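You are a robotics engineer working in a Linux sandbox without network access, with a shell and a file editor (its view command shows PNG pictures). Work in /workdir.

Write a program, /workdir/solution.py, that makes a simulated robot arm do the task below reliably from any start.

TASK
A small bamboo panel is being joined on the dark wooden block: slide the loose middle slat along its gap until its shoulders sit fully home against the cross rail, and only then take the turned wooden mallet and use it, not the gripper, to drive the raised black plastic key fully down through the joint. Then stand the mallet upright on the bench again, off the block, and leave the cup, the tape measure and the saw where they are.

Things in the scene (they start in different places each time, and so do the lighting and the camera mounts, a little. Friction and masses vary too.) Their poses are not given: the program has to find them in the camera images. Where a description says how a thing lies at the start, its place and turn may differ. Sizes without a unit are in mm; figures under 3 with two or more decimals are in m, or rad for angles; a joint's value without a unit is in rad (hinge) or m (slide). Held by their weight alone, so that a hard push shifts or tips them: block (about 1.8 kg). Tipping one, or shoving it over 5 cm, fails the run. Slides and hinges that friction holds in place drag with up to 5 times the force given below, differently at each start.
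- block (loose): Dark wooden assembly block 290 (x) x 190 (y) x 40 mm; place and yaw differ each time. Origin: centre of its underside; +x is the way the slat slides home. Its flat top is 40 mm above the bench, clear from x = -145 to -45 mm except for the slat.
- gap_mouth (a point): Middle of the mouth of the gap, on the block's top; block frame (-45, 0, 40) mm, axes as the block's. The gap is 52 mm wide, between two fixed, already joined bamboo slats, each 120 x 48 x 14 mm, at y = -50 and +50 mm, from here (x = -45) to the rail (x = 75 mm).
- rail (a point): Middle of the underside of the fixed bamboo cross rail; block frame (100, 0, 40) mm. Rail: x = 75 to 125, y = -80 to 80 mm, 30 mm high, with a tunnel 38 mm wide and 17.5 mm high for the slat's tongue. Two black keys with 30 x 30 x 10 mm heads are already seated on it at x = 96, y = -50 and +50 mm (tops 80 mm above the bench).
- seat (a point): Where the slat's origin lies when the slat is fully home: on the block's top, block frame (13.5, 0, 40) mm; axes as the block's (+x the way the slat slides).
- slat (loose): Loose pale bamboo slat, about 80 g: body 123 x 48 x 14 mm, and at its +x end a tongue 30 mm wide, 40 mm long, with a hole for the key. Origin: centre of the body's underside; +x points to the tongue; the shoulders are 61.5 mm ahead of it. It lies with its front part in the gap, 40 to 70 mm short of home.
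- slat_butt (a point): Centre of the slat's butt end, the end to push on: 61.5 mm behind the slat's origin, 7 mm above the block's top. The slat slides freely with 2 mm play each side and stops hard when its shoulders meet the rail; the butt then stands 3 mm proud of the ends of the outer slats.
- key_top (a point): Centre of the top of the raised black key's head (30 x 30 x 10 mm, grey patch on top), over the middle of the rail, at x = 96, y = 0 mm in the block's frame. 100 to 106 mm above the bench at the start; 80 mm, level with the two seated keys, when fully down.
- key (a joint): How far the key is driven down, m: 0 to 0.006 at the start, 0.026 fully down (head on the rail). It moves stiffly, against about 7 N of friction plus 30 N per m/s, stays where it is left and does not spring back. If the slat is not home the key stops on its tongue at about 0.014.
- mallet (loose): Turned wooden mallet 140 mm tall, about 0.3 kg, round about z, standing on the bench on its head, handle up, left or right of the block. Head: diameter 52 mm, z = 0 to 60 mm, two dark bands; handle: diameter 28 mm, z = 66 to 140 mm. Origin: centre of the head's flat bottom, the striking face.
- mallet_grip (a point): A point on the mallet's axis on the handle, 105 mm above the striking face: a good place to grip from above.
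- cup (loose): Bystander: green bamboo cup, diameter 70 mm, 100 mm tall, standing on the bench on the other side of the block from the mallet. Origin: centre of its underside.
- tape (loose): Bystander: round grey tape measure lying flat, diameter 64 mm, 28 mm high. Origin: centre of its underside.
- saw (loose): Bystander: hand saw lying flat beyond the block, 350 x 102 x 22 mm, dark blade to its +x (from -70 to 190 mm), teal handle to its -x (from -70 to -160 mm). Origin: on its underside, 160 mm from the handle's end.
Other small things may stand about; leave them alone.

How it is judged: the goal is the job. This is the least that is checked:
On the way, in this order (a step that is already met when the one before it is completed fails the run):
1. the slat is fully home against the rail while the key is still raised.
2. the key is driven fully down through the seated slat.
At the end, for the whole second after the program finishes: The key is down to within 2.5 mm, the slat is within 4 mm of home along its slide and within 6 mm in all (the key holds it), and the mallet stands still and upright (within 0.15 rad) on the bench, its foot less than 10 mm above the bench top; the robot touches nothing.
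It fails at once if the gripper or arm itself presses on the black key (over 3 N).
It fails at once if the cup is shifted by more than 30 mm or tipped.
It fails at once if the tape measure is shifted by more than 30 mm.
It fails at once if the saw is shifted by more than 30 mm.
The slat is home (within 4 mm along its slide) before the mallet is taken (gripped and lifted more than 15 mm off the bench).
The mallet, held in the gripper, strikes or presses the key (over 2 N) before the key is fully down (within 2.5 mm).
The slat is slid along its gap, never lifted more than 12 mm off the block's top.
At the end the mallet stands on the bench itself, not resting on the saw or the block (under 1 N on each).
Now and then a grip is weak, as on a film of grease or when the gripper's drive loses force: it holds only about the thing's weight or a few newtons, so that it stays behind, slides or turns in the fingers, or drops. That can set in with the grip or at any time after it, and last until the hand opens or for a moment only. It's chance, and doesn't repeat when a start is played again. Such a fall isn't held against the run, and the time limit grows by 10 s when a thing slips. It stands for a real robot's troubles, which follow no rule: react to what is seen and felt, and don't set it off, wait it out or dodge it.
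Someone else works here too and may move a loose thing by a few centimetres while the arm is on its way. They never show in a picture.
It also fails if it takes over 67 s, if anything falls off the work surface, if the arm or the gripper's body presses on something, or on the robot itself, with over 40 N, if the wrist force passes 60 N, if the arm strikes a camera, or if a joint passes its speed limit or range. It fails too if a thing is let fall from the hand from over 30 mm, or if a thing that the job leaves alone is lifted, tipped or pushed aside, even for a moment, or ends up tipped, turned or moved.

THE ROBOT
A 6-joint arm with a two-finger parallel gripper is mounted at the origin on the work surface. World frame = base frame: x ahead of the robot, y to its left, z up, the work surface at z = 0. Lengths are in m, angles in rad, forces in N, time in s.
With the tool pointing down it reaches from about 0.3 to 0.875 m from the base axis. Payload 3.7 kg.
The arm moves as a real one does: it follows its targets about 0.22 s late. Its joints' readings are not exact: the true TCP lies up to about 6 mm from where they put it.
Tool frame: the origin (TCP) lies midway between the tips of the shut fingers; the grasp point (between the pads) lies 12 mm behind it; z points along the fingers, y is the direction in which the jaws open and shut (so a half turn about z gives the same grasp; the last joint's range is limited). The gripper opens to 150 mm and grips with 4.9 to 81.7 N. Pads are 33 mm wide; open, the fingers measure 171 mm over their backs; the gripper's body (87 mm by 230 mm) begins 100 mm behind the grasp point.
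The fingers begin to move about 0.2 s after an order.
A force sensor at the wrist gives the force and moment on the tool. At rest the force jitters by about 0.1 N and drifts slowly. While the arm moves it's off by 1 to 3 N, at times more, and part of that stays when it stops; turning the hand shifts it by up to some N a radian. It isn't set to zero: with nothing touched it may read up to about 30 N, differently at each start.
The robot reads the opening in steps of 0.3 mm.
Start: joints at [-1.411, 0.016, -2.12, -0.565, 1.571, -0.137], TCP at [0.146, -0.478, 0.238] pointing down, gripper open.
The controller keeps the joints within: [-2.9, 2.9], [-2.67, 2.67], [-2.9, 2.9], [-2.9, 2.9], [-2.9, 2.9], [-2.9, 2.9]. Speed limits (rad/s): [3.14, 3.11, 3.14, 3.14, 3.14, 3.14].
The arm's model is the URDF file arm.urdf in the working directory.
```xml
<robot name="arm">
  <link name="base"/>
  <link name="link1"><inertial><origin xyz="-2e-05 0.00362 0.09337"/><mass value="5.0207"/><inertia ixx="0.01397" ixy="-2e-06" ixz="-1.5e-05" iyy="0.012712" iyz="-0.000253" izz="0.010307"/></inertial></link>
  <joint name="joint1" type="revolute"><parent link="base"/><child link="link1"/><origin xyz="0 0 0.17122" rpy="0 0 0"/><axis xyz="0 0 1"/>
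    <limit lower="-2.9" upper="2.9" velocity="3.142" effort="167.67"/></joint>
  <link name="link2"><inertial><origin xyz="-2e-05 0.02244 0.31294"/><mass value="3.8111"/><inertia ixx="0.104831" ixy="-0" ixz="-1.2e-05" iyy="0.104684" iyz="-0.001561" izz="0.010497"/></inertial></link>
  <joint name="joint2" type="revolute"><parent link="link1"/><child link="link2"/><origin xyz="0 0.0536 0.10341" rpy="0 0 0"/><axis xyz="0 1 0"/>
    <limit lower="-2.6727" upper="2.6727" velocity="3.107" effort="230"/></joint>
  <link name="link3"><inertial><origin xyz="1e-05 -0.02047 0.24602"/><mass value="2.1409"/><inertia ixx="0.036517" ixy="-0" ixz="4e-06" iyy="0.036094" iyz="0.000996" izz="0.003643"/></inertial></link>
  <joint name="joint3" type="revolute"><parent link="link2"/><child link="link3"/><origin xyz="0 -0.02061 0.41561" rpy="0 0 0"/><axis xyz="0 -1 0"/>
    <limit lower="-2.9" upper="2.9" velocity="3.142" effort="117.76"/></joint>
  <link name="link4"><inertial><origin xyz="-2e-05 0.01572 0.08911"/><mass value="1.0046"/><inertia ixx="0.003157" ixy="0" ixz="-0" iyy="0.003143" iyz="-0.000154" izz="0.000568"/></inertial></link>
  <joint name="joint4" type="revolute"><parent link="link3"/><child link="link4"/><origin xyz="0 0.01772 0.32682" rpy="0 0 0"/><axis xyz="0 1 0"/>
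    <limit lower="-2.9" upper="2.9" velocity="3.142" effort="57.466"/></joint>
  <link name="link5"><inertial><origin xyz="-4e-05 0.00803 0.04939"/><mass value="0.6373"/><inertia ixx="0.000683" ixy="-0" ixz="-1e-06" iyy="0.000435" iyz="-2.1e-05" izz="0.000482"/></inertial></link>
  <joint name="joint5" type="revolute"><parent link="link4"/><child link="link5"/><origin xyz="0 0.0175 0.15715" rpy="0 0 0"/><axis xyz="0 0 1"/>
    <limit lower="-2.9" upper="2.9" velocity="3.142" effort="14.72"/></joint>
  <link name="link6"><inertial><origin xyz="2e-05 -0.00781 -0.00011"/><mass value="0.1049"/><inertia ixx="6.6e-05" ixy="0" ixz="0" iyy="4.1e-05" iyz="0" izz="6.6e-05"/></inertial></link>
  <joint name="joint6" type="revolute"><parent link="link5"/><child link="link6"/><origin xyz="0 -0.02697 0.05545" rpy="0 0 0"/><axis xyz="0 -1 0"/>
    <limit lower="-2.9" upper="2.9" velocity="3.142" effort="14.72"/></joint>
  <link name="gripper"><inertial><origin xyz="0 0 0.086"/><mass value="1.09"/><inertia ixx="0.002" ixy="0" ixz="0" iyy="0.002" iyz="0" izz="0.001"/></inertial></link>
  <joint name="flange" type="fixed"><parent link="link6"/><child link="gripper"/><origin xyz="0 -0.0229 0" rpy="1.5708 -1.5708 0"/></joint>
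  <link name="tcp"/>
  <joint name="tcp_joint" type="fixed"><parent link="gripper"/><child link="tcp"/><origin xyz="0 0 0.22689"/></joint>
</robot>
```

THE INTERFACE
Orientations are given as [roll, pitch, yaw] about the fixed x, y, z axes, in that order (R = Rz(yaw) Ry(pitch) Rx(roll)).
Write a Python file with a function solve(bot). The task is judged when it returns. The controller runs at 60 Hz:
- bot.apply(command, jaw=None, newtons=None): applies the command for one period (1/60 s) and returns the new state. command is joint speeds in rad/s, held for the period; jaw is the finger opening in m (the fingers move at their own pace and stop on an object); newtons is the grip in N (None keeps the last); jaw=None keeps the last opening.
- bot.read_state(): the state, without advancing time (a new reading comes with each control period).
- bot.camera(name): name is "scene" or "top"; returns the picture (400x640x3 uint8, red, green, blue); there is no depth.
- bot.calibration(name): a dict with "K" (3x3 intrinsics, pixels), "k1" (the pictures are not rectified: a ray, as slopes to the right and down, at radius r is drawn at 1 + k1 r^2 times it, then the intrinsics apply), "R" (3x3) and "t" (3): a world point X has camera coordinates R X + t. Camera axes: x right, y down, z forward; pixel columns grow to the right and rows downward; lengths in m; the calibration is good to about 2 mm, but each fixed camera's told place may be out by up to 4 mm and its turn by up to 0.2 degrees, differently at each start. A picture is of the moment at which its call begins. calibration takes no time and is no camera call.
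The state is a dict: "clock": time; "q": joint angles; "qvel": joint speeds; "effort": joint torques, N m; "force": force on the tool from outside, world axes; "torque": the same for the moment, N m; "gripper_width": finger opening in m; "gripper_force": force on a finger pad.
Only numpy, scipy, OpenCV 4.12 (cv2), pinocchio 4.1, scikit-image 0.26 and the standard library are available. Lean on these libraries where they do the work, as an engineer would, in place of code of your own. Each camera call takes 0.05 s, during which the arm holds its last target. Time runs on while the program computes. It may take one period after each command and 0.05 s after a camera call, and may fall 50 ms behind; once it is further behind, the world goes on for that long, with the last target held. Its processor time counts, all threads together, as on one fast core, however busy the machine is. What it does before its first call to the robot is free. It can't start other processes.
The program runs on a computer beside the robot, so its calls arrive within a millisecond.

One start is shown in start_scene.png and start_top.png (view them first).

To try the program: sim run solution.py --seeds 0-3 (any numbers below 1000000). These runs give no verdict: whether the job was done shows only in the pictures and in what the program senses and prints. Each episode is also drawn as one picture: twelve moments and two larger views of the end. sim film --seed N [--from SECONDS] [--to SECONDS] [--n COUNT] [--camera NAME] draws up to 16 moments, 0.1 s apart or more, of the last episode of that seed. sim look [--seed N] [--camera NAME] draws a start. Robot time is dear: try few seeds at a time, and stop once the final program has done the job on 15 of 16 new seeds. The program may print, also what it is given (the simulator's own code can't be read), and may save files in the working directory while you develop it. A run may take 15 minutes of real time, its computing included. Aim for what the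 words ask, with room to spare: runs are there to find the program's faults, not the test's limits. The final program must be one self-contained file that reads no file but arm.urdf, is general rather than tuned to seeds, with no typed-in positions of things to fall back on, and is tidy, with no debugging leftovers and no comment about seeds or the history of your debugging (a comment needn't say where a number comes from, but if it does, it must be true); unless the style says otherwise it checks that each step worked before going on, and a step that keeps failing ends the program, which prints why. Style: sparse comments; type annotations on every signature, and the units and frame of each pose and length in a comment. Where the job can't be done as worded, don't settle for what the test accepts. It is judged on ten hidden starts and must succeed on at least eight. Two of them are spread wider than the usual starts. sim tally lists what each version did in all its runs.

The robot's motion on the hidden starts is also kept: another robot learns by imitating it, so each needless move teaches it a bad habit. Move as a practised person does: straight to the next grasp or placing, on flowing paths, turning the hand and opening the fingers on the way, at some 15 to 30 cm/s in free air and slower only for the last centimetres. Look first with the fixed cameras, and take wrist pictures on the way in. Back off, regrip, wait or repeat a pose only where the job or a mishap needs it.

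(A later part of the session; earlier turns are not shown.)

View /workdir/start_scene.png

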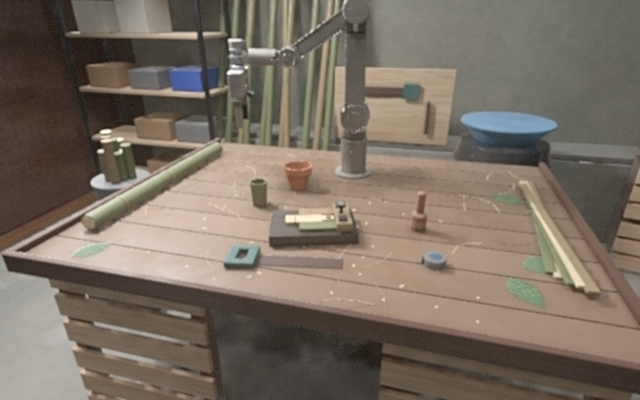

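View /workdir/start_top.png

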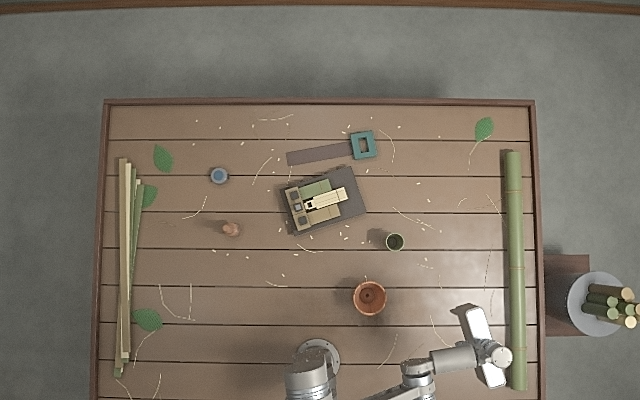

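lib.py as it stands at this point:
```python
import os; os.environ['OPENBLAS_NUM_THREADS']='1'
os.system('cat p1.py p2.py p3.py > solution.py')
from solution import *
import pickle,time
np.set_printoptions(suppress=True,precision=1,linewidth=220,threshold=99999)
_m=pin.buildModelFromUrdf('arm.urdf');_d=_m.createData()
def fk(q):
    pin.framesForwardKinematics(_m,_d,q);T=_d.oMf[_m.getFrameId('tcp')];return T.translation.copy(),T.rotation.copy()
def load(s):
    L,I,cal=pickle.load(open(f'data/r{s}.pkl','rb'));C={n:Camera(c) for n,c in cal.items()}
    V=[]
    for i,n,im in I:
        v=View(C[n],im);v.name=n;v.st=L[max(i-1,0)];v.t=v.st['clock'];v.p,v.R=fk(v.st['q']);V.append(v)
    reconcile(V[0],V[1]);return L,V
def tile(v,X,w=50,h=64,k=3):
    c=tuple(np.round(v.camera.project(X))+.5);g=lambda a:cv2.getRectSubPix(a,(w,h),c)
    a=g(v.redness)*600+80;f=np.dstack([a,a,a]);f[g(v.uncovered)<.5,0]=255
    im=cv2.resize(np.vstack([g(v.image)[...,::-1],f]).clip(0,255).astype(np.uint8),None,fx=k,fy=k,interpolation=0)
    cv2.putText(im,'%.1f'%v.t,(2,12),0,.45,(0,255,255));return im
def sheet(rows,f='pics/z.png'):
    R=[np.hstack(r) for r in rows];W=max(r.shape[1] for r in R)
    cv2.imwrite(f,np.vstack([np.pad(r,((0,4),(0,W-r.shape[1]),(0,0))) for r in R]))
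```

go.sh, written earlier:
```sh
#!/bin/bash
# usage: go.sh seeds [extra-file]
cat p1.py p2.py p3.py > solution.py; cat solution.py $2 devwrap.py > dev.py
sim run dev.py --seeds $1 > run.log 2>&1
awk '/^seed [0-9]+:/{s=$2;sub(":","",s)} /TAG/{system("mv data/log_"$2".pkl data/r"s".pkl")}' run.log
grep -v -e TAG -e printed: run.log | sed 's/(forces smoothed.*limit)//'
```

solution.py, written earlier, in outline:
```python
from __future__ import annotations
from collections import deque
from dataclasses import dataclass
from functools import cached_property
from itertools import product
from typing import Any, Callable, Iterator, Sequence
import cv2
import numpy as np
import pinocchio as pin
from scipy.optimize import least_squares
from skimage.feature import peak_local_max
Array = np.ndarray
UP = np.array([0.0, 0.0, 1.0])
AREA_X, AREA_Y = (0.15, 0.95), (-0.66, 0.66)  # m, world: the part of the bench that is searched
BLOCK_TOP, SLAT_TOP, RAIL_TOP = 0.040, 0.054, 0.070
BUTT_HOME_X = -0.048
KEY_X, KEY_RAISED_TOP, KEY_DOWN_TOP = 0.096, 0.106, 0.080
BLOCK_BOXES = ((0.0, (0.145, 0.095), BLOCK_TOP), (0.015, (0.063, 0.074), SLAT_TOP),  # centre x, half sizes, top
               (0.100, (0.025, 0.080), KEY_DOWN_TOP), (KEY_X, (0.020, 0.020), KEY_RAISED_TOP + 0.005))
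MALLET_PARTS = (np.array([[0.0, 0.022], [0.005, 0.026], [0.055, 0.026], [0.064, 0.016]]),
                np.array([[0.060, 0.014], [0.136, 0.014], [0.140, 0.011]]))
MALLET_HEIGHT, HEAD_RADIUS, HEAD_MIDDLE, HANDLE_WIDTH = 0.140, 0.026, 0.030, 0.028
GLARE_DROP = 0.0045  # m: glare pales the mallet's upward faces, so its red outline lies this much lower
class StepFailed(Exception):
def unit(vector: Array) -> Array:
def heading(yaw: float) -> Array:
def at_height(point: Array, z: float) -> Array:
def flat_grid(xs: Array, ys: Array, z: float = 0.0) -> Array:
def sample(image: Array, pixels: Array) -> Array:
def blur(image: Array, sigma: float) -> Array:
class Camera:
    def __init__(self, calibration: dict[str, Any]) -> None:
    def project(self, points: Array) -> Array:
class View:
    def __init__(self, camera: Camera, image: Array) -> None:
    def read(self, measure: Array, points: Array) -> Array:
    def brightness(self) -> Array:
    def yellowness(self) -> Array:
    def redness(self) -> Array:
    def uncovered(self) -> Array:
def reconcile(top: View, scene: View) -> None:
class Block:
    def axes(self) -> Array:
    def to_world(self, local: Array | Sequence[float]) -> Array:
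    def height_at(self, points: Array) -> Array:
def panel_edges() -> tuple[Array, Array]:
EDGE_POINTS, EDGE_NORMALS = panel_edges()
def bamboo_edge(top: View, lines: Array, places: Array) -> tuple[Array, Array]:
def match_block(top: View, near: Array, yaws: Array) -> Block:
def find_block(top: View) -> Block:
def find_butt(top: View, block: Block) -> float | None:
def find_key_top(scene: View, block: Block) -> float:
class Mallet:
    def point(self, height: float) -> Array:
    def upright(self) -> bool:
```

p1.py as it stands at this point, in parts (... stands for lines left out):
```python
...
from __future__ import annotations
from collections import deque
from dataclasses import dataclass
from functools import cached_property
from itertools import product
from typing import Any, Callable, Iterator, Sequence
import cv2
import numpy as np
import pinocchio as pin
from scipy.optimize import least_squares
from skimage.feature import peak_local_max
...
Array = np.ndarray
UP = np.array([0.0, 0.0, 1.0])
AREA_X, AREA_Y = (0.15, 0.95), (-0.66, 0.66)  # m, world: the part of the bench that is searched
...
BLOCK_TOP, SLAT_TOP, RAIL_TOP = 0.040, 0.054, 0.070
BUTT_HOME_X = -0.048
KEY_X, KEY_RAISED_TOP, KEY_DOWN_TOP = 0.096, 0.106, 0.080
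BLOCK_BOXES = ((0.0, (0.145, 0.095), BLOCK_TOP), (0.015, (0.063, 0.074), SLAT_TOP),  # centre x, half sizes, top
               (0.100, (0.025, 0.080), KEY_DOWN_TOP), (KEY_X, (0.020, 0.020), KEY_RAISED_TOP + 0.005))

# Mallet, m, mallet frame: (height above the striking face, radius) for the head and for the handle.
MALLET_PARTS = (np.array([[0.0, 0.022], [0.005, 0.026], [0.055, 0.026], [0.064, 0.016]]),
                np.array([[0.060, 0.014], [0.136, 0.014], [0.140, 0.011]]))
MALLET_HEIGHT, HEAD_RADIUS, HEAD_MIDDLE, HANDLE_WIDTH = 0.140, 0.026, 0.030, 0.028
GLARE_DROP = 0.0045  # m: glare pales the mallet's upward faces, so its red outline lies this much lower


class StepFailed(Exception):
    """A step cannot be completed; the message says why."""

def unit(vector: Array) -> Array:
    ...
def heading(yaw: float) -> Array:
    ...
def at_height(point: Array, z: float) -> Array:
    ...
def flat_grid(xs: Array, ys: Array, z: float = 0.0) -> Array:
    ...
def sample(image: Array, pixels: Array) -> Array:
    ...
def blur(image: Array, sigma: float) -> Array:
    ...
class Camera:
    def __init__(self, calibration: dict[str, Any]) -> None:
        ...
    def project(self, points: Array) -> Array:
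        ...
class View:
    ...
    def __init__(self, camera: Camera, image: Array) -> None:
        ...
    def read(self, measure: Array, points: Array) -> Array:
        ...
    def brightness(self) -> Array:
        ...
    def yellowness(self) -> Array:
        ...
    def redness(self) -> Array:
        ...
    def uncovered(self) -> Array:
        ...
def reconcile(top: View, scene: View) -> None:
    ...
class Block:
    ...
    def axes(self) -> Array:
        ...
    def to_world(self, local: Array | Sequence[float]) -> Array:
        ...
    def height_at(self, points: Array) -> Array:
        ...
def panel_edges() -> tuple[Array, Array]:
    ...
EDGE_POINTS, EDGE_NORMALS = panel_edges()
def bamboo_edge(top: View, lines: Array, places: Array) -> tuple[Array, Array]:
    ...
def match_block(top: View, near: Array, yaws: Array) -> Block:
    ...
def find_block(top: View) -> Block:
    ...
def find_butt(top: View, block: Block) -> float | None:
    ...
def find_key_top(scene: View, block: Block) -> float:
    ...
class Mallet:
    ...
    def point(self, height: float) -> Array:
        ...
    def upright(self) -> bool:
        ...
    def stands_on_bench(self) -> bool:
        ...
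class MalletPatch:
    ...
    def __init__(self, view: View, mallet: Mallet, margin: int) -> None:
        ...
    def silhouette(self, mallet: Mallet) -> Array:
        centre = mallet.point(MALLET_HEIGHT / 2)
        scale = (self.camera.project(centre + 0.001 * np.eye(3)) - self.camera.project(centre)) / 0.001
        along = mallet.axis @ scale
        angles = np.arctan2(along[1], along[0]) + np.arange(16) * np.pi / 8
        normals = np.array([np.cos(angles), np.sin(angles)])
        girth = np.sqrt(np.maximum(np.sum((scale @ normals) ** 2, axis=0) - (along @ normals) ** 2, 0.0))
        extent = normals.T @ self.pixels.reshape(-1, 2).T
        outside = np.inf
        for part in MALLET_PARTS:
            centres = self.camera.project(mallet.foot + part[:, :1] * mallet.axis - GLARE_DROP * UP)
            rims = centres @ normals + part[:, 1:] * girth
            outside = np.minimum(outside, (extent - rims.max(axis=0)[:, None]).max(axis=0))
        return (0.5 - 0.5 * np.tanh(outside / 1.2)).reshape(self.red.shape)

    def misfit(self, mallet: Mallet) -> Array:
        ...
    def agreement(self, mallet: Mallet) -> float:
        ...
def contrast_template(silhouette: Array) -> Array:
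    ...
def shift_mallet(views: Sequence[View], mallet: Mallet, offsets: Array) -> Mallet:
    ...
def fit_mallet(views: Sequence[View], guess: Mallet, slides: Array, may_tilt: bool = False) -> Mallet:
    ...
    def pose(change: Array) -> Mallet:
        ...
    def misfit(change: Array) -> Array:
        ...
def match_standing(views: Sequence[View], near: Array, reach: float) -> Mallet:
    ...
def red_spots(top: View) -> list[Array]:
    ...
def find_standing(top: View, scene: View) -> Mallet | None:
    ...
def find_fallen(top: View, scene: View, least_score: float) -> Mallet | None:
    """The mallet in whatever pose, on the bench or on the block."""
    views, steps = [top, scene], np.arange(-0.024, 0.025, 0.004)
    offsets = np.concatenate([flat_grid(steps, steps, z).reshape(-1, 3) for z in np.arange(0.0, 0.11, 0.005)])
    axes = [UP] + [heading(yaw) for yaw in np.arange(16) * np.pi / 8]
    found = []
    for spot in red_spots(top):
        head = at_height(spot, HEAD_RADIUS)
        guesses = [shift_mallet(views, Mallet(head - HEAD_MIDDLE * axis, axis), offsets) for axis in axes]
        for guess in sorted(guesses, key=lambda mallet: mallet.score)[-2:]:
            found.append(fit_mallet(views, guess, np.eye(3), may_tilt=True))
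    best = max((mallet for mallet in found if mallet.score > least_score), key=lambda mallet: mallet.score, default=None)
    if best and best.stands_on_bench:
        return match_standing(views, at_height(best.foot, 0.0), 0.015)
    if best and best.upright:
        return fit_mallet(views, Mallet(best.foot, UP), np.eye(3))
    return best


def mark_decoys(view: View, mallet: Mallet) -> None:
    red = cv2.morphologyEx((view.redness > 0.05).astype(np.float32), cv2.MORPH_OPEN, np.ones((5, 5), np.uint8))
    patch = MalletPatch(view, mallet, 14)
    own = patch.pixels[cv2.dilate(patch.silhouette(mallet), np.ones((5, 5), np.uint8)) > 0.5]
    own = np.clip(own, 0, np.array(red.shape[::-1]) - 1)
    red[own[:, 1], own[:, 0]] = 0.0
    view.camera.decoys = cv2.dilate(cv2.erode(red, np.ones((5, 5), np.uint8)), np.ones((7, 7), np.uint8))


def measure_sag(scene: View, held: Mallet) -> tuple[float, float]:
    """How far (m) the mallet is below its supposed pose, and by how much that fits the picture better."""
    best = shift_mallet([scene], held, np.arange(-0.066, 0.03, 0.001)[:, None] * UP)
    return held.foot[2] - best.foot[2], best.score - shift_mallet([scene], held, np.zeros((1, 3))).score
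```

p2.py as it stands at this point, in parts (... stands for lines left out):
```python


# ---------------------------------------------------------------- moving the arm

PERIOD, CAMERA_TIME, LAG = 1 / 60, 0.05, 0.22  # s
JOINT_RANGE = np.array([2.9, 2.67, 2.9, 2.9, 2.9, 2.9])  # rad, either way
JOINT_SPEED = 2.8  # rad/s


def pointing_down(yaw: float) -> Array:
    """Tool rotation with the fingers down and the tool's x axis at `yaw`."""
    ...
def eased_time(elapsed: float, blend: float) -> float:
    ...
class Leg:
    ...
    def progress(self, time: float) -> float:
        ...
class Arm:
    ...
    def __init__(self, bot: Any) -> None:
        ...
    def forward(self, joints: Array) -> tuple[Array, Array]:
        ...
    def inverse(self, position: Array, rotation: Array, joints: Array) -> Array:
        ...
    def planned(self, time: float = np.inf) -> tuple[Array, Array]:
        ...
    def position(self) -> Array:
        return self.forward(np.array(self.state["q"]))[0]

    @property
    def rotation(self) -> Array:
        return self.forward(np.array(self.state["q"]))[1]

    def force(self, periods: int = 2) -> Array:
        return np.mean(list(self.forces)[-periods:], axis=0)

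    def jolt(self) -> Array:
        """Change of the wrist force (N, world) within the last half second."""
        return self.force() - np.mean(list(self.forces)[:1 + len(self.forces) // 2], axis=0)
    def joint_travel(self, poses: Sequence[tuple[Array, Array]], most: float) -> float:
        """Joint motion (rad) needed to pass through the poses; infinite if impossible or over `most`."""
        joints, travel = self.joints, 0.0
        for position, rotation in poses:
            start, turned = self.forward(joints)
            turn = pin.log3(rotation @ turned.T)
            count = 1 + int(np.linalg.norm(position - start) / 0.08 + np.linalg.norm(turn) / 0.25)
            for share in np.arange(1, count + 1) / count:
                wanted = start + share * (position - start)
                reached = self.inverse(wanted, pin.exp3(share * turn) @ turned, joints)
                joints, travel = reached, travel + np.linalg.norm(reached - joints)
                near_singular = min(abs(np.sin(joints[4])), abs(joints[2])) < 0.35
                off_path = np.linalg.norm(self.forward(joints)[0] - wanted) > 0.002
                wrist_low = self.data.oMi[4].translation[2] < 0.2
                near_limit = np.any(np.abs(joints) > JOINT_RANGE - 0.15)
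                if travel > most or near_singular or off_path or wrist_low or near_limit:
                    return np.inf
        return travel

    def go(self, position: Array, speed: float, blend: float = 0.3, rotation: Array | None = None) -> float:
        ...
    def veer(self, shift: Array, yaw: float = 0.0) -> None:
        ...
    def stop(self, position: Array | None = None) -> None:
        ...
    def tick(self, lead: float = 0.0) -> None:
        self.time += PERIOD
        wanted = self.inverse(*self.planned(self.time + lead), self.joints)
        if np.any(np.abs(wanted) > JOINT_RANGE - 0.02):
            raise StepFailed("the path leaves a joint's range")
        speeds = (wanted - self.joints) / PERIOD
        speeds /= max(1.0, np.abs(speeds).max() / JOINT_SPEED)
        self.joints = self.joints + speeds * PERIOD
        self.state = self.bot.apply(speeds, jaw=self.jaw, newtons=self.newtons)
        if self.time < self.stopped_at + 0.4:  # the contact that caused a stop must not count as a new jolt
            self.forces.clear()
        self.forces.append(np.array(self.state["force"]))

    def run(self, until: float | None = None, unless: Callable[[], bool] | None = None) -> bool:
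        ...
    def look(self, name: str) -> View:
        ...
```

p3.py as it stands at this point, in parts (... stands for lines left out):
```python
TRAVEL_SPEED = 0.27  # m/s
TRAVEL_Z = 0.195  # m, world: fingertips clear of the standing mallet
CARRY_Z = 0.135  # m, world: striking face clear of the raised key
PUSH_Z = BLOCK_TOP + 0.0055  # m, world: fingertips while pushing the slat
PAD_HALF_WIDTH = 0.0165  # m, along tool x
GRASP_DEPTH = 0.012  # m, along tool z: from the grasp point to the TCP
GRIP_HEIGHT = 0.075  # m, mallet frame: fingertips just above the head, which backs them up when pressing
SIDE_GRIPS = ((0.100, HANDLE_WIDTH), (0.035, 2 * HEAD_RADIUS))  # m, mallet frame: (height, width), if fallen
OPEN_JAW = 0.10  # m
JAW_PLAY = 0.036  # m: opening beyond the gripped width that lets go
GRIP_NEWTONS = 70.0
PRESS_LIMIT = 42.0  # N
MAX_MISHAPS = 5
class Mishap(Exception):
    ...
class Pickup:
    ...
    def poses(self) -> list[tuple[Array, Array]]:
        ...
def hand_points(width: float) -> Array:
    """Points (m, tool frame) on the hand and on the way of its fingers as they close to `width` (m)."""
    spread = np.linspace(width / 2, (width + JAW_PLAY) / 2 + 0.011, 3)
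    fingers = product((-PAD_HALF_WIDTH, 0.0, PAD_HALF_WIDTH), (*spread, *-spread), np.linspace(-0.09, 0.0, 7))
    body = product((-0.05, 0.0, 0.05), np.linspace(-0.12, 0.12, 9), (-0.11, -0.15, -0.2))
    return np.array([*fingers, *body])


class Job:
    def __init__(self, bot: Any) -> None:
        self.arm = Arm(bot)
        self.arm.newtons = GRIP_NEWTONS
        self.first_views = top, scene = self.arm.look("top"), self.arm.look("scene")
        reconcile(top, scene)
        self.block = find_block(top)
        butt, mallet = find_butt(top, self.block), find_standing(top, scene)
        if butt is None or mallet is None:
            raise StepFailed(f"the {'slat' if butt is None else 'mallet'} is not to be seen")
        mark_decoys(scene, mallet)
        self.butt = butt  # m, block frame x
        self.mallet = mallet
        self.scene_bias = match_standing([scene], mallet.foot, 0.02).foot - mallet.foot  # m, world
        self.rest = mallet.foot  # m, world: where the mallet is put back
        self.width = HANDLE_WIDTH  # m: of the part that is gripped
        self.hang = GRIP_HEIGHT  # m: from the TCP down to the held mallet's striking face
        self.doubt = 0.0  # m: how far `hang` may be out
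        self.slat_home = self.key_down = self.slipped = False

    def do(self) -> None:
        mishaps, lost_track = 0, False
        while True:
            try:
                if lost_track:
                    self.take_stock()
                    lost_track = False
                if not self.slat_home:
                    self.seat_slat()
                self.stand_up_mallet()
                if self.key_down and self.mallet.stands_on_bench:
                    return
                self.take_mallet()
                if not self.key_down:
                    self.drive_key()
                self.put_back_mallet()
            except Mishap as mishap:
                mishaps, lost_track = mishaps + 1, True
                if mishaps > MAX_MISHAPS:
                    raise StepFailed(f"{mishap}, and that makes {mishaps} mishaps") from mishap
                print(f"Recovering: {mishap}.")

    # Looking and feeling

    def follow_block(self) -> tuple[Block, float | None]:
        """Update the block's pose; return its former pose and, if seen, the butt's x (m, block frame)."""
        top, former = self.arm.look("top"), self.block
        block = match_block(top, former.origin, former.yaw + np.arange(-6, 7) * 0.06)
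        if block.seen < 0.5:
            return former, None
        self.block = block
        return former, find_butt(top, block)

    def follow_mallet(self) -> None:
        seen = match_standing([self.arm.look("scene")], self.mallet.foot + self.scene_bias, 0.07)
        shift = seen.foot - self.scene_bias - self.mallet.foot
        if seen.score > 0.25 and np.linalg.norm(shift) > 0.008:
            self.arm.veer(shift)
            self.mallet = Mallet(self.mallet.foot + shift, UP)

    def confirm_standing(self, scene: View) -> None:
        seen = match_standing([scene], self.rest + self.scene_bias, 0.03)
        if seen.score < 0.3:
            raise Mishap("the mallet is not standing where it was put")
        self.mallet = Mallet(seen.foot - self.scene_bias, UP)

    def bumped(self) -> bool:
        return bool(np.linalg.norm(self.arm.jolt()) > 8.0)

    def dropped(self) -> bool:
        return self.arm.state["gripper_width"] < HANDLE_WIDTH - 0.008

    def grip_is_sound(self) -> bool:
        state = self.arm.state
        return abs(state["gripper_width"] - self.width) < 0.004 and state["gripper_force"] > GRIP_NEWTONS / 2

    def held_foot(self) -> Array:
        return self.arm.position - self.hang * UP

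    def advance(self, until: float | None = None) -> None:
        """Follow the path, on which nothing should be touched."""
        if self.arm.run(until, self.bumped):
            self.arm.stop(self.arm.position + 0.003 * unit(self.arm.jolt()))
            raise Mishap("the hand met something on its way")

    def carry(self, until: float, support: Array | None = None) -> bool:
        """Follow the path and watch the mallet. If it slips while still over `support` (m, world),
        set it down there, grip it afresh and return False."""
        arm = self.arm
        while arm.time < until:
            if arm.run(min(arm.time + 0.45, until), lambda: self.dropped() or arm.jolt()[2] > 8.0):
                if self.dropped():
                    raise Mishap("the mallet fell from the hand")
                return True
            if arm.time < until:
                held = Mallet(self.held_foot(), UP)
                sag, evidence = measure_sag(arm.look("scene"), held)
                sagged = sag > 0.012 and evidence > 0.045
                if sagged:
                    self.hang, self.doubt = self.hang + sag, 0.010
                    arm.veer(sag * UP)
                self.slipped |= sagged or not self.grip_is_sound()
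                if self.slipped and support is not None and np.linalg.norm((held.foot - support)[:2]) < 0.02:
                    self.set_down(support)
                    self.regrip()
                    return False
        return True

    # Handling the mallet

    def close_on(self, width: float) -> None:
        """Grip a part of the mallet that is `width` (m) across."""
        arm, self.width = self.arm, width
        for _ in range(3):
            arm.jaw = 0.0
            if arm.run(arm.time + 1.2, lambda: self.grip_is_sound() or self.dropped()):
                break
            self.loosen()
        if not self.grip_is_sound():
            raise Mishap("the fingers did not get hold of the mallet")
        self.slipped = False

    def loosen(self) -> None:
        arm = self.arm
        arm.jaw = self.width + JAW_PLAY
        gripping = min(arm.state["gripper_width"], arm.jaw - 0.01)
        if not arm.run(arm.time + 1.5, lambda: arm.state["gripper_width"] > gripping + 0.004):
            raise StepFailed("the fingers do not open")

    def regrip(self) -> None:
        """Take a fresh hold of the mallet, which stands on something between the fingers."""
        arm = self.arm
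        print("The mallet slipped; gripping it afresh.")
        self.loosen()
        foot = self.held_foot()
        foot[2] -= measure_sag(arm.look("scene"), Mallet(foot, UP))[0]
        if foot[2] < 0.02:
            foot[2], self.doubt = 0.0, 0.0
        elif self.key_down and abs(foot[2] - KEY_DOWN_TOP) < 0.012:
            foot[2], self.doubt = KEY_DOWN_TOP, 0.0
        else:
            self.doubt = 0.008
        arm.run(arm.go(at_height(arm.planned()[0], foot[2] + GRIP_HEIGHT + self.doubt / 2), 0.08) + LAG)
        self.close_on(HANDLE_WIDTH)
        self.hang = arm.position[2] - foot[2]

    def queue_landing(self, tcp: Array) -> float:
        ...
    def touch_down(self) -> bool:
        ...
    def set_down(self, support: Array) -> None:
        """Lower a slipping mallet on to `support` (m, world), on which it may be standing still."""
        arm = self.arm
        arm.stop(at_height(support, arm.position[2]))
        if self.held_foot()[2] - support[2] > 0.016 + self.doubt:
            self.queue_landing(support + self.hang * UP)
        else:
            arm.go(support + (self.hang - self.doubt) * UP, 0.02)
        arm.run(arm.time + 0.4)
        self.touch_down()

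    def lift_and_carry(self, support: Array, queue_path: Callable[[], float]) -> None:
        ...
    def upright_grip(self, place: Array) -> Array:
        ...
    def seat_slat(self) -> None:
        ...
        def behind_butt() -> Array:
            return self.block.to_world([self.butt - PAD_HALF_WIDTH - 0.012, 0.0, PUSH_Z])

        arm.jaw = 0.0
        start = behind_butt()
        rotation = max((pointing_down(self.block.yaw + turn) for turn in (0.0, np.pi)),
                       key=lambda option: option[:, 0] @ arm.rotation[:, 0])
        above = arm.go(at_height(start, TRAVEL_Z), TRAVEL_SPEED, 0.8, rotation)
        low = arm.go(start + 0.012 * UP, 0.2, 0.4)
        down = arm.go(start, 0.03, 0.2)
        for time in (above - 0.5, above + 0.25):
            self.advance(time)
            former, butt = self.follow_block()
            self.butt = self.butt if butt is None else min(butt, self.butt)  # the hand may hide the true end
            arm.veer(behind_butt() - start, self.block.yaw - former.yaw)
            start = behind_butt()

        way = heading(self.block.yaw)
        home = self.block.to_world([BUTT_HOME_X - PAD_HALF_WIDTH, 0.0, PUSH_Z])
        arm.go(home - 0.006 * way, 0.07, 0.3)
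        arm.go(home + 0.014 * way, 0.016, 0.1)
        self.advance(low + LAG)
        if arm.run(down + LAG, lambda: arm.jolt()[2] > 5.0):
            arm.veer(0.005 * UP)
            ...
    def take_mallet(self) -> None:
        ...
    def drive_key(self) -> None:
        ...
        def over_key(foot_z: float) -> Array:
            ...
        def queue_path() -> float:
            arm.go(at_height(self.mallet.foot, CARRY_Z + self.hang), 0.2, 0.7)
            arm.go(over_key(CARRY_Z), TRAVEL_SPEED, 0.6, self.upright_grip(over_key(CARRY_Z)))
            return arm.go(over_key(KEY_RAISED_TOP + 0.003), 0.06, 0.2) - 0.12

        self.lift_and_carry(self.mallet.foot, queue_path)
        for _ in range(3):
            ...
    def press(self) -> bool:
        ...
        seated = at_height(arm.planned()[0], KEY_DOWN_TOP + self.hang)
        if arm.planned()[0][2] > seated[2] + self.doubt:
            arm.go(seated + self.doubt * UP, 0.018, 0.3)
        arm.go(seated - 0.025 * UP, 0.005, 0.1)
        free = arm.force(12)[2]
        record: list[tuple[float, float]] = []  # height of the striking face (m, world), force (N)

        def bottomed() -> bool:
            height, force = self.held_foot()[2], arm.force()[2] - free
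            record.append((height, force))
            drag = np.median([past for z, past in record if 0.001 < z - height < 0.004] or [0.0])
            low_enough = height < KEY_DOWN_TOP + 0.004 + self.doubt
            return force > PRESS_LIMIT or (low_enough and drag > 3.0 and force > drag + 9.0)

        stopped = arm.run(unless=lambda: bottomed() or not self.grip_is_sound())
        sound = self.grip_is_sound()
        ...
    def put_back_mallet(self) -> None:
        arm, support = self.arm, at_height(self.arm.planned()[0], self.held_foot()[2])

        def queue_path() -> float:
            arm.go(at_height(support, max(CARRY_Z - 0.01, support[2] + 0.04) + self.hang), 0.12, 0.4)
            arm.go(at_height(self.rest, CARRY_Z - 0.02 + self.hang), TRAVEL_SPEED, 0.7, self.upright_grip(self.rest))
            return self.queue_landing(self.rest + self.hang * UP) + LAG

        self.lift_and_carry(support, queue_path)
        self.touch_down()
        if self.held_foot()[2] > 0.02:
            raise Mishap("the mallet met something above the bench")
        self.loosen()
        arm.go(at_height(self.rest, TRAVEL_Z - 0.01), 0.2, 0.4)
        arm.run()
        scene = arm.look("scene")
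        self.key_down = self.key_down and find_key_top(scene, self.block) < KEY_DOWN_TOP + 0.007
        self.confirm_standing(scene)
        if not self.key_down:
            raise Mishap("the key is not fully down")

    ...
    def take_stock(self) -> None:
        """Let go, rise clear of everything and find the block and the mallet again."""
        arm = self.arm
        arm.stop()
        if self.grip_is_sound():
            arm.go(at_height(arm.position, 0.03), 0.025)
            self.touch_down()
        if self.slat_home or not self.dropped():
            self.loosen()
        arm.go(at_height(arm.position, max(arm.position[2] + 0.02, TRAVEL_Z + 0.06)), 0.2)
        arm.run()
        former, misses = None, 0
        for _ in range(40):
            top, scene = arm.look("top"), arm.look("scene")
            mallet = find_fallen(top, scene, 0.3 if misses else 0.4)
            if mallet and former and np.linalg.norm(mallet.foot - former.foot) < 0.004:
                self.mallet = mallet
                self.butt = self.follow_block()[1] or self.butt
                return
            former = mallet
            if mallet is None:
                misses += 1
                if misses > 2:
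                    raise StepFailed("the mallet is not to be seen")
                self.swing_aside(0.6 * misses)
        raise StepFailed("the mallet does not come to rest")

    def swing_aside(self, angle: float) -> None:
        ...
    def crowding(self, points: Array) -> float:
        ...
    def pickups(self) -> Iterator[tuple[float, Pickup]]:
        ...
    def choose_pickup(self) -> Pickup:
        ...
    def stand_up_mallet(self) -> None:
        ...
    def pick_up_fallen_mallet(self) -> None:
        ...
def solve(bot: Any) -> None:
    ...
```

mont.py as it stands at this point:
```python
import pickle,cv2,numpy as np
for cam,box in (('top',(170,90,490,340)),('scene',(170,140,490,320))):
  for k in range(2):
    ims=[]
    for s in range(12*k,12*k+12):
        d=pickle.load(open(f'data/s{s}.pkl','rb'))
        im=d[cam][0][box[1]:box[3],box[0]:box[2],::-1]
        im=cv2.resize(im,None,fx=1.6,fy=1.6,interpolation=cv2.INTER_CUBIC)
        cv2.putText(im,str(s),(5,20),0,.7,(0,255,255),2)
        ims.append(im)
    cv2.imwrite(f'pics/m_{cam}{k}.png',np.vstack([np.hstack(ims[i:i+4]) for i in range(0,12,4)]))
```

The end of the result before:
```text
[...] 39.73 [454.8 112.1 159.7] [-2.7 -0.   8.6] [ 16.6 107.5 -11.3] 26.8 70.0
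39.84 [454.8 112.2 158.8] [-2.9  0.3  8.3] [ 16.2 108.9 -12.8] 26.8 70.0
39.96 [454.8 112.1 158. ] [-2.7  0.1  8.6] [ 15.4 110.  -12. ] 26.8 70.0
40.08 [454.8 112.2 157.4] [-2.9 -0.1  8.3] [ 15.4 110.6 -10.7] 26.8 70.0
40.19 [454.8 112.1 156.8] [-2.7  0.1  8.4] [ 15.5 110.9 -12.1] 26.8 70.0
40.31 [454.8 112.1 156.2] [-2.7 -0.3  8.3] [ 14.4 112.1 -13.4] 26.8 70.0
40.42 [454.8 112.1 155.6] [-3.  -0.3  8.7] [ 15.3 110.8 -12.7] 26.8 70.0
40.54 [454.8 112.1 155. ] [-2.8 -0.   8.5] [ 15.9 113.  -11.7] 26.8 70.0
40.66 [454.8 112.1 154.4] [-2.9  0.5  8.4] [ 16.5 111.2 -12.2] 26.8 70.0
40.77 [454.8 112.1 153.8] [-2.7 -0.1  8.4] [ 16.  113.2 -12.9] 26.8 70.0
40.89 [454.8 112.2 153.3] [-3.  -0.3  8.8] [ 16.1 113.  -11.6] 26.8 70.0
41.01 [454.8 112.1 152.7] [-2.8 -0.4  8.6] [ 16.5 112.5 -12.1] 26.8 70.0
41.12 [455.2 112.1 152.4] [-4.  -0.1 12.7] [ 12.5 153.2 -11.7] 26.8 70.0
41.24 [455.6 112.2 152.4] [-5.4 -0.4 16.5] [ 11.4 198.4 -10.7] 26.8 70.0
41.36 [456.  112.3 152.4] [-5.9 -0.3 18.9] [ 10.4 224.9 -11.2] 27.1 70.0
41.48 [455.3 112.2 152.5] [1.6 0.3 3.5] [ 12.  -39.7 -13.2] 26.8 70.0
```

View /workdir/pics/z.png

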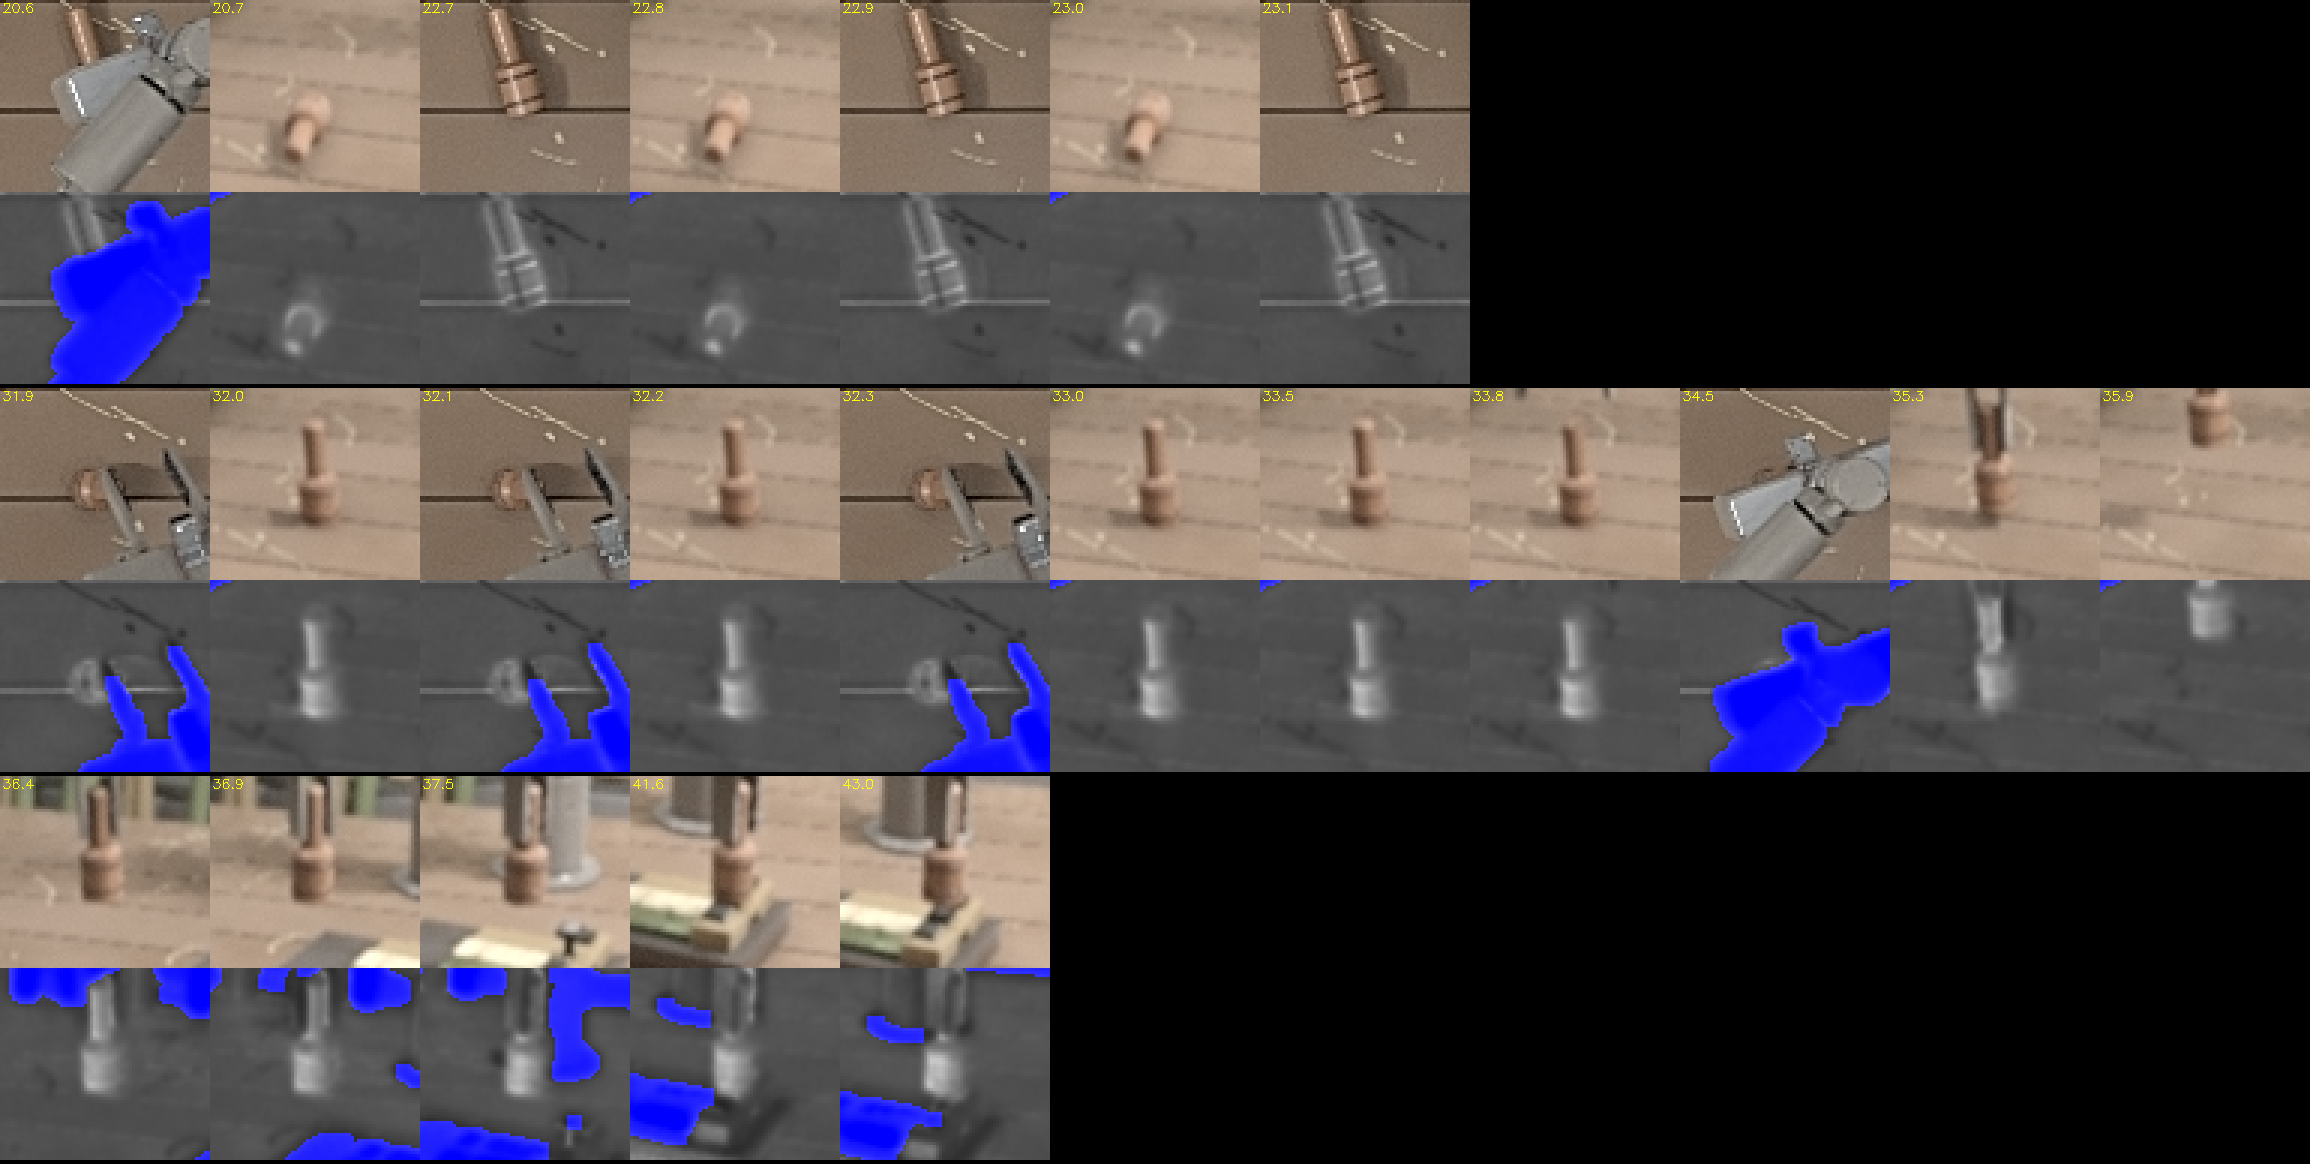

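```bash
cd /workdir; cat > t9.py <<'E'
from lib import *
import solution
full=solution.MALLET_PARTS;D=[]
for s in (0,1,2,3,4,6,7,9,11,12,13,14,15):
    L,V=load(s);m=find_standing(*V[:2]);mark_decoys(V[1],m)
    h=[fk(st['q'])[0][2] for st in L if st['gripper_force']>40][0]
    D+=[(s,v,h) for v in V if v.name=='scene' and v.st['gripper_force']>40 and (v.t<14 or s<7)]
for parts in (full,full[:1]):
    solution.MALLET_PARTS=parts
    for true in (0,.02,.03):
        R=np.array([measure_sag(v,Mallet(v.p-(h-true)*UP,UP)) for s,v,h in D])*[1e3,100]
        print(len(parts),true,len(R),'sag',np.percentile(R[:,0],[0,5,50,95,100]),'ev',np.percentile(R[:,1],[0,5,25,50,95,100]))
        if not true:print([(D[i][0],R[i].round(1).tolist()) for i in np.where(R[:,0]>9)[0]])
E
python3 t9.py
```

```text
2 0 102 sag [-29.  -4.  -0.   8.  16.] ev [0.  0.  0.  0.3 2.7 6.7]
[(6, [15.0, 0.1]), (7, [14.0, 4.5]), (9, [16.0, 6.7]), (14, [11.0, 4.4]), (15, [11.0, 5.2])]
2 0.02 102 sag [-29.   14.   21.   28.9  35. ] ev [ 3.1  5.4 13.4 15.2 19.1 22.8]
2 0.03 102 sag [-29.  24.  31.  38.  43.] ev [ 3.   9.2 20.4 22.8 26.8 30.2]
1 0 102 sag [-29.  -8.  -3.   4.  16.] ev [0.  0.  0.  0.7 5.2 6.3]
[(4, [16.0, 3.5]), (9, [11.0, 2.2])]
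1 0.02 102 sag [-29.   10.   17.   24.9  36. ] ev [ 3.4  8.8 14.4 18.1 24.  27. ]
1 0.03 102 sag [-29.  20.  26.  34.  47.] ev [ 2.6 12.8 26.  29.3 35.9 39.9]
```

```bash
cd /workdir; python3 - <<'E'
def sub(s,a,b):
    assert s.count(a)==1,(s.count(a),a);return s.replace(a,b)
s=open('p1.py').read()
s=sub(s,'''at best 1
''','''at best 1
    parts: tuple[Array, ...] = (MALLET_HEAD, MALLET_HANDLE)  # those that are looked for
''')
s=sub(s,'''MALLET_PARTS = (np.array([[0.0, 0.022], [0.005, 0.026], [0.055, 0.026], [0.064, 0.016]]),
                np.array([[0.060, 0.014], [0.136, 0.014], [0.140, 0.011]]))
''','''MALLET_HEAD = np.array([[0.0, 0.022], [0.005, 0.026], [0.055, 0.026], [0.064, 0.016]])
MALLET_HANDLE = np.array([[0.060, 0.014], [0.136, 0.014], [0.140, 0.011]])
''')
s=sub(s,"in MALLET_PARTS:","in mallet.parts:")
s=sub(s,'''def measure_sag(scene: View, held: Mallet) -> tuple[float, float]:
    """How far (m) the mallet is below its supposed pose, and by how much that fits the picture better."""
''','''def measure_sag(scene: View, foot: Array) -> tuple[float, float]:
    """How far (m) the held mallet is below `foot` (m, world), and by how much that fits the picture better."""
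    held = Mallet(foot, UP, parts=(MALLET_HEAD,))
''')
s=sub(s,'''UP), np.eye(3))
    return best
''','''UP), np.eye(3))
    if best and best.point(HEAD_MIDDLE)[2] < HEAD_RADIUS + 0.008 and abs(best.axis[2]) < 0.25:
        level = unit(at_height(best.axis, 0.0))
        return fit_mallet([top], Mallet(at_height(best.foot, HEAD_RADIUS), level), np.eye(3)[:2])
    return best
''')
open('p1.py','w').write(s)
s=open('p2.py').read()
s=sub(s,"JOINT_RANGE - 0.15","JOINT_RANGE - 0.06")
s=sub(s,"self.stopped_at + 0.4:  # the contact that caused a stop must not count as a new jolt","self.stopped_at + SETTLING:  # the contact that caused a stop is no new jolt")
s=sub(s,"PERIOD, CAMERA_TIME, LAG = 1 / 60, 0.05, 0.22","PERIOD, CAMERA_TIME, LAG, SETTLING = 1 / 60, 0.05, 0.22, 0.4")
s=sub(s,'''    def force(self''','''    @property
    def arrival(self) -> float:
        return max((leg.end for leg in self.legs), default=self.time)

    def force(self''')
open('p2.py','w').write(s)
s=open('p3.py').read()
a=s.index("        while arm.time < until:\n            if arm.run(min");b=s.index("    # Handling the mallet")
s=s[:a]+'''        while arm.time < until:
            pause = until if until < arm.time + 0.65 else arm.time + 0.52
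            met = arm.run(pause, lambda: self.dropped() or arm.jolt()[2] > 8.0)
            if self.dropped():
                raise Mishap("the mallet fell from the hand")
            if met or pause == until:
                break
            foot = self.held_foot()
            sag, evidence = measure_sag(arm.look("scene"), foot)
            sagged = sag > 0.012 and evidence > 0.08
            if sagged:
                self.hang, self.doubt = self.hang + sag, 0.010
                arm.veer(sag * UP)
            self.slipped |= sagged or not self.grip_is_sound()
            if self.slipped and support is not None and np.linalg.norm((foot - support)[:2]) < 0.02:
                self.set_down(support)
                self.regrip()
                return False
        return True

'''+s[b:]
s=sub(s,'Mallet(foot, UP))[0]','foot)[0]')
s=sub(s,'''        arm.stop(at_height(support, arm.position[2]))
''','''        arm.stop(at_height(support, arm.position[2]))
        arm.run(arm.time + SETTLING)
''')
s=sub(s,'''        arm.run(arm.time + 0.4)
        self.touch_down()''','''        self.touch_down()''')
s=sub(s,"arm.run(arm.time + 0.4)","arm.run(arm.time + SETTLING)")
s=sub(s,'''            arm.go(at_height(arm.position, 0.03), 0.025)
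            self.touch_down()
        if self.slat_home or not self.dropped():
            self.loosen()
''','''            arm.run(arm.time + SETTLING)
            arm.go(at_height(arm.position, 0.03), 0.02)
            self.touch_down()
        self.loosen()
''')
s=sub(s,"arm.jaw = self.width + JAW_PLAY",'arm.jaw = max(self.width + JAW_PLAY, arm.state["gripper_width"])')
s=sub(s,'''            arm.go(over_key(CARRY_Z), TRAVEL_SPEED, 0.6, self.upright_grip(over_key(CARRY_Z)))
            return arm.go(over_key(KEY_RAISED_TOP + 0.003), 0.06, 0.2) - 0.12

        self.lift_and_carry(self.mallet.foot, queue_path)
''','''            above = arm.go(over_key(CARRY_Z), TRAVEL_SPEED, 0.6, self.upright_grip(over_key(CARRY_Z)))
            arm.go(over_key(KEY_RAISED_TOP + 0.003), 0.06, 0.2)
            return above - 0.45

        self.lift_and_carry(self.mallet.foot, queue_path)
        aim = over_key(CARRY_Z)
        self.follow_block()
        arm.veer(over_key(CARRY_Z) - aim)
        self.carry(arm.arrival - 0.12)
''')
s=sub(s,'''        def bottomed() -> bool:''','''        def finished() -> bool:''')
s=sub(s,'''            return force > PRESS_LIMIT or (low_enough and drag > 3.0 and force > drag + 9.0)

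        stopped = arm.run(unless=lambda: bottomed() or not self.grip_is_sound())
''','''            if not self.grip_is_sound():
                return force > 2.0 or self.dropped()
            return force > PRESS_LIMIT or (low_enough and drag > 3.0 and force > drag + 9.0)

        stopped = arm.run(unless=finished)
''')
s=sub(s,'''        self.key_down = self.key_down and find_key_top(scene, self.block) < KEY_DOWN_TOP + 0.007
''','''        columns = scene.camera.project(np.array([self.rest, self.block.to_world([KEY_X, 0.0, 0.0])]))[:, 0]
        if np.ptp(columns) > 20 and find_key_top(scene, self.block) > KEY_DOWN_TOP + 0.007:  # unless the mallet hides it
            self.key_down = False
''')
open('p3.py','w').write(s)
E
cat > t10.py <<'E'
from lib import *
rng=np.random.default_rng(0)
for name,g,sd in (('dark',(.5,.5,.5),3.5),('bright',(1.4,1.4,1.4),1),('blue',(.9,1,1.1),1),('warm',(1.1,1,.88),1)):
    R=[]
    for s in range(24):
        d=pickle.load(open(f'data/s{s}.pkl','rb'));o=[]
        for k in (0,1):
            top,sc=[View(Camera(d['cal_'+c]),np.clip(d[c][0]*np.array(g)+rng.normal(0,sd,(400,640,3)),0,255) if k else d[c][0]) for c in('top','scene')];reconcile(top,sc)
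            try:
                b=find_block(top);m=find_standing(top,sc);o.append((b,find_butt(top,b)+0,m.foot,m.score))
            except Exception as e:print(name,s,e)
        if len(o)==2:R.append((np.linalg.norm(o[0][0].origin-o[1][0].origin)*1e3,abs(o[0][1]-o[1][1])*1e3,np.linalg.norm(o[0][2]-o[1][2])*1e3,-100*o[1][0].seen,-100*o[1][3]))
    print(name,np.max(R,0))
E
python3 t10.py; ./go.sh 17-22
```

```text
dark [  0.6   1.    4.1 -88.7 -33.3]
bright 0 unsupported operand type(s) for +: 'NoneType' and 'int'
bright 1 unsupported operand type(s) for +: 'NoneType' and 'int'
bright 3 unsupported operand type(s) for +: 'NoneType' and 'int'
bright 5 unsupported operand type(s) for +: 'NoneType' and 'int'
bright 7 unsupported operand type(s) for +: 'NoneType' and 'int'
bright 8 unsupported operand type(s) for +: 'NoneType' and 'int'
bright 10 unsupported operand type(s) for +: 'NoneType' and 'int'
bright 12 unsupported operand type(s) for +: 'NoneType' and 'int'
bright 13 unsupported operand type(s) for +: 'NoneType' and 'int'
bright 14 unsupported operand type(s) for +: 'NoneType' and 'int'
bright 15 unsupported operand type(s) for +: 'NoneType' and 'int'
bright 16 unsupported operand type(s) for +: 'NoneType' and 'int'
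bright 17 unsupported operand type(s) for +: 'NoneType' and 'int'
bright 19 unsupported operand type(s) for +: 'NoneType' and 'int'
bright 20 unsupported operand type(s) for +: 'NoneType' and 'int'
bright 21 unsupported operand type(s) for +: 'NoneType' and 'int'
bright 22 unsupported operand type(s) for +: 'NoneType' and 'int'
bright 23 unsupported operand type(s) for +: 'NoneType' and 'int'
bright [  1.1   1.    1.7 -90.3 -50.2]
blue 0 unsupported operand type(s) for +: 'NoneType' and 'int'
blue 1 unsupported operand type(s) for +: 'NoneType' and 'int'
blue 2 unsupported operand type(s) for +: 'NoneType' and 'int'
blue 3 the block is not to be seen
blue 4 unsupported operand type(s) for +: 'NoneType' and 'int'
blue 5 the block is not to be seen
blue 6 unsupported operand type(s) for +: 'NoneType' and 'int'
blue 7 the block is not to be seen
blue 8 unsupported operand type(s) for +: 'NoneType' and 'int'
blue 9 unsupported operand type(s) for +: 'NoneType' and 'int'
blue 10 unsupported operand type(s) for +: 'NoneType' and 'int'
blue 11 unsupported operand type(s) for +: 'NoneType' and 'int'
blue 12 the block is not to be seen
blue 13 the block is not to be seen
blue 14 unsupported operand type(s) for +: 'NoneType' and 'int'
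blue 15 unsupported operand type(s) for +: 'NoneType' and 'int'
blue 16 unsupported operand type(s) for +: 'NoneType' and 'int'
blue 17 unsupported operand type(s) for +: 'NoneType' and 'int'
blue 18 the block is not to be seen
blue 19 unsupported operand type(s) for +: 'NoneType' and 'int'
blue 20 unsupported operand type(s) for +: 'NoneType' and 'int'
blue 21 unsupported operand type(s) for +: 'NoneType' and 'int'
blue 22 unsupported operand type(s) for +: 'NoneType' and 'int'
blue 23 the block is not to be seen
seed 17: ran (20.45 s, 0.18 s of it while the program computed)
  peaks : {'wrist_N': 19.24, 'joint_speed': 0.23}
    Done: the slat is home, the key is down and the mallet stands on the bench.
seed 18: ran (19.99 s, 0.19 s of it while the program computed)
  peaks : {'wrist_N': 19.26, 'joint_speed': 0.28}; upsets: ['mallet was moved 35 mm at 6.5 s']
    Done: the slat is home, the key is down and the mallet stands on the bench.
seed 19: ran (17.86 s, 0.19 s of it while the program computed)
  peaks : {'wrist_N': 18.91, 'joint_speed': 0.35}
    Done: the slat is home, the key is down and the mallet stands on the bench.
seed 20: ran (18.05 s, 0.18 s of it while the program computed)
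  peaks : {'wrist_N': 21.37, 'joint_speed': 0.24}; upsets: ['mallet was moved 26 mm at 1.7 s']
    Done: the slat is home, the key is down and the mallet stands on the bench.
seed 21: ran (17.87 s, 0.14 s of it while the program computed)
  peaks : {'wrist_N': 19.45, 'joint_speed': 0.33}
    Done: the slat is home, the key is down and the mallet stands on the bench.
seed 22: ran (20.01 s, 0.19 s of it while the program computed)
  peaks : {'wrist_N': 19.64, 'joint_speed': 0.22}
    Done: the slat is home, the key is down and the mallet stands on the bench.
seed 17 drawn, picture: /workdir/pics/film_55_17.png
seed 18 drawn, picture: /workdir/pics/film_55_18.png
seed 19 drawn, picture: /workdir/pics/film_55_19.png
seed 20 drawn, picture: /workdir/pics/film_55_20.png
seed 21 drawn, picture: /workdir/pics/film_55_21.png
seed 22 drawn, picture: /workdir/pics/film_55_22.png
6 run
Traceback (most recent call last):
  File "/workdir/t10.py", line 13, in <module>
    print(name,np.max(R,0))
               ~~~~~~^^^^^
ValueError: zero-size array to reduction operation maximum which has no identity
```

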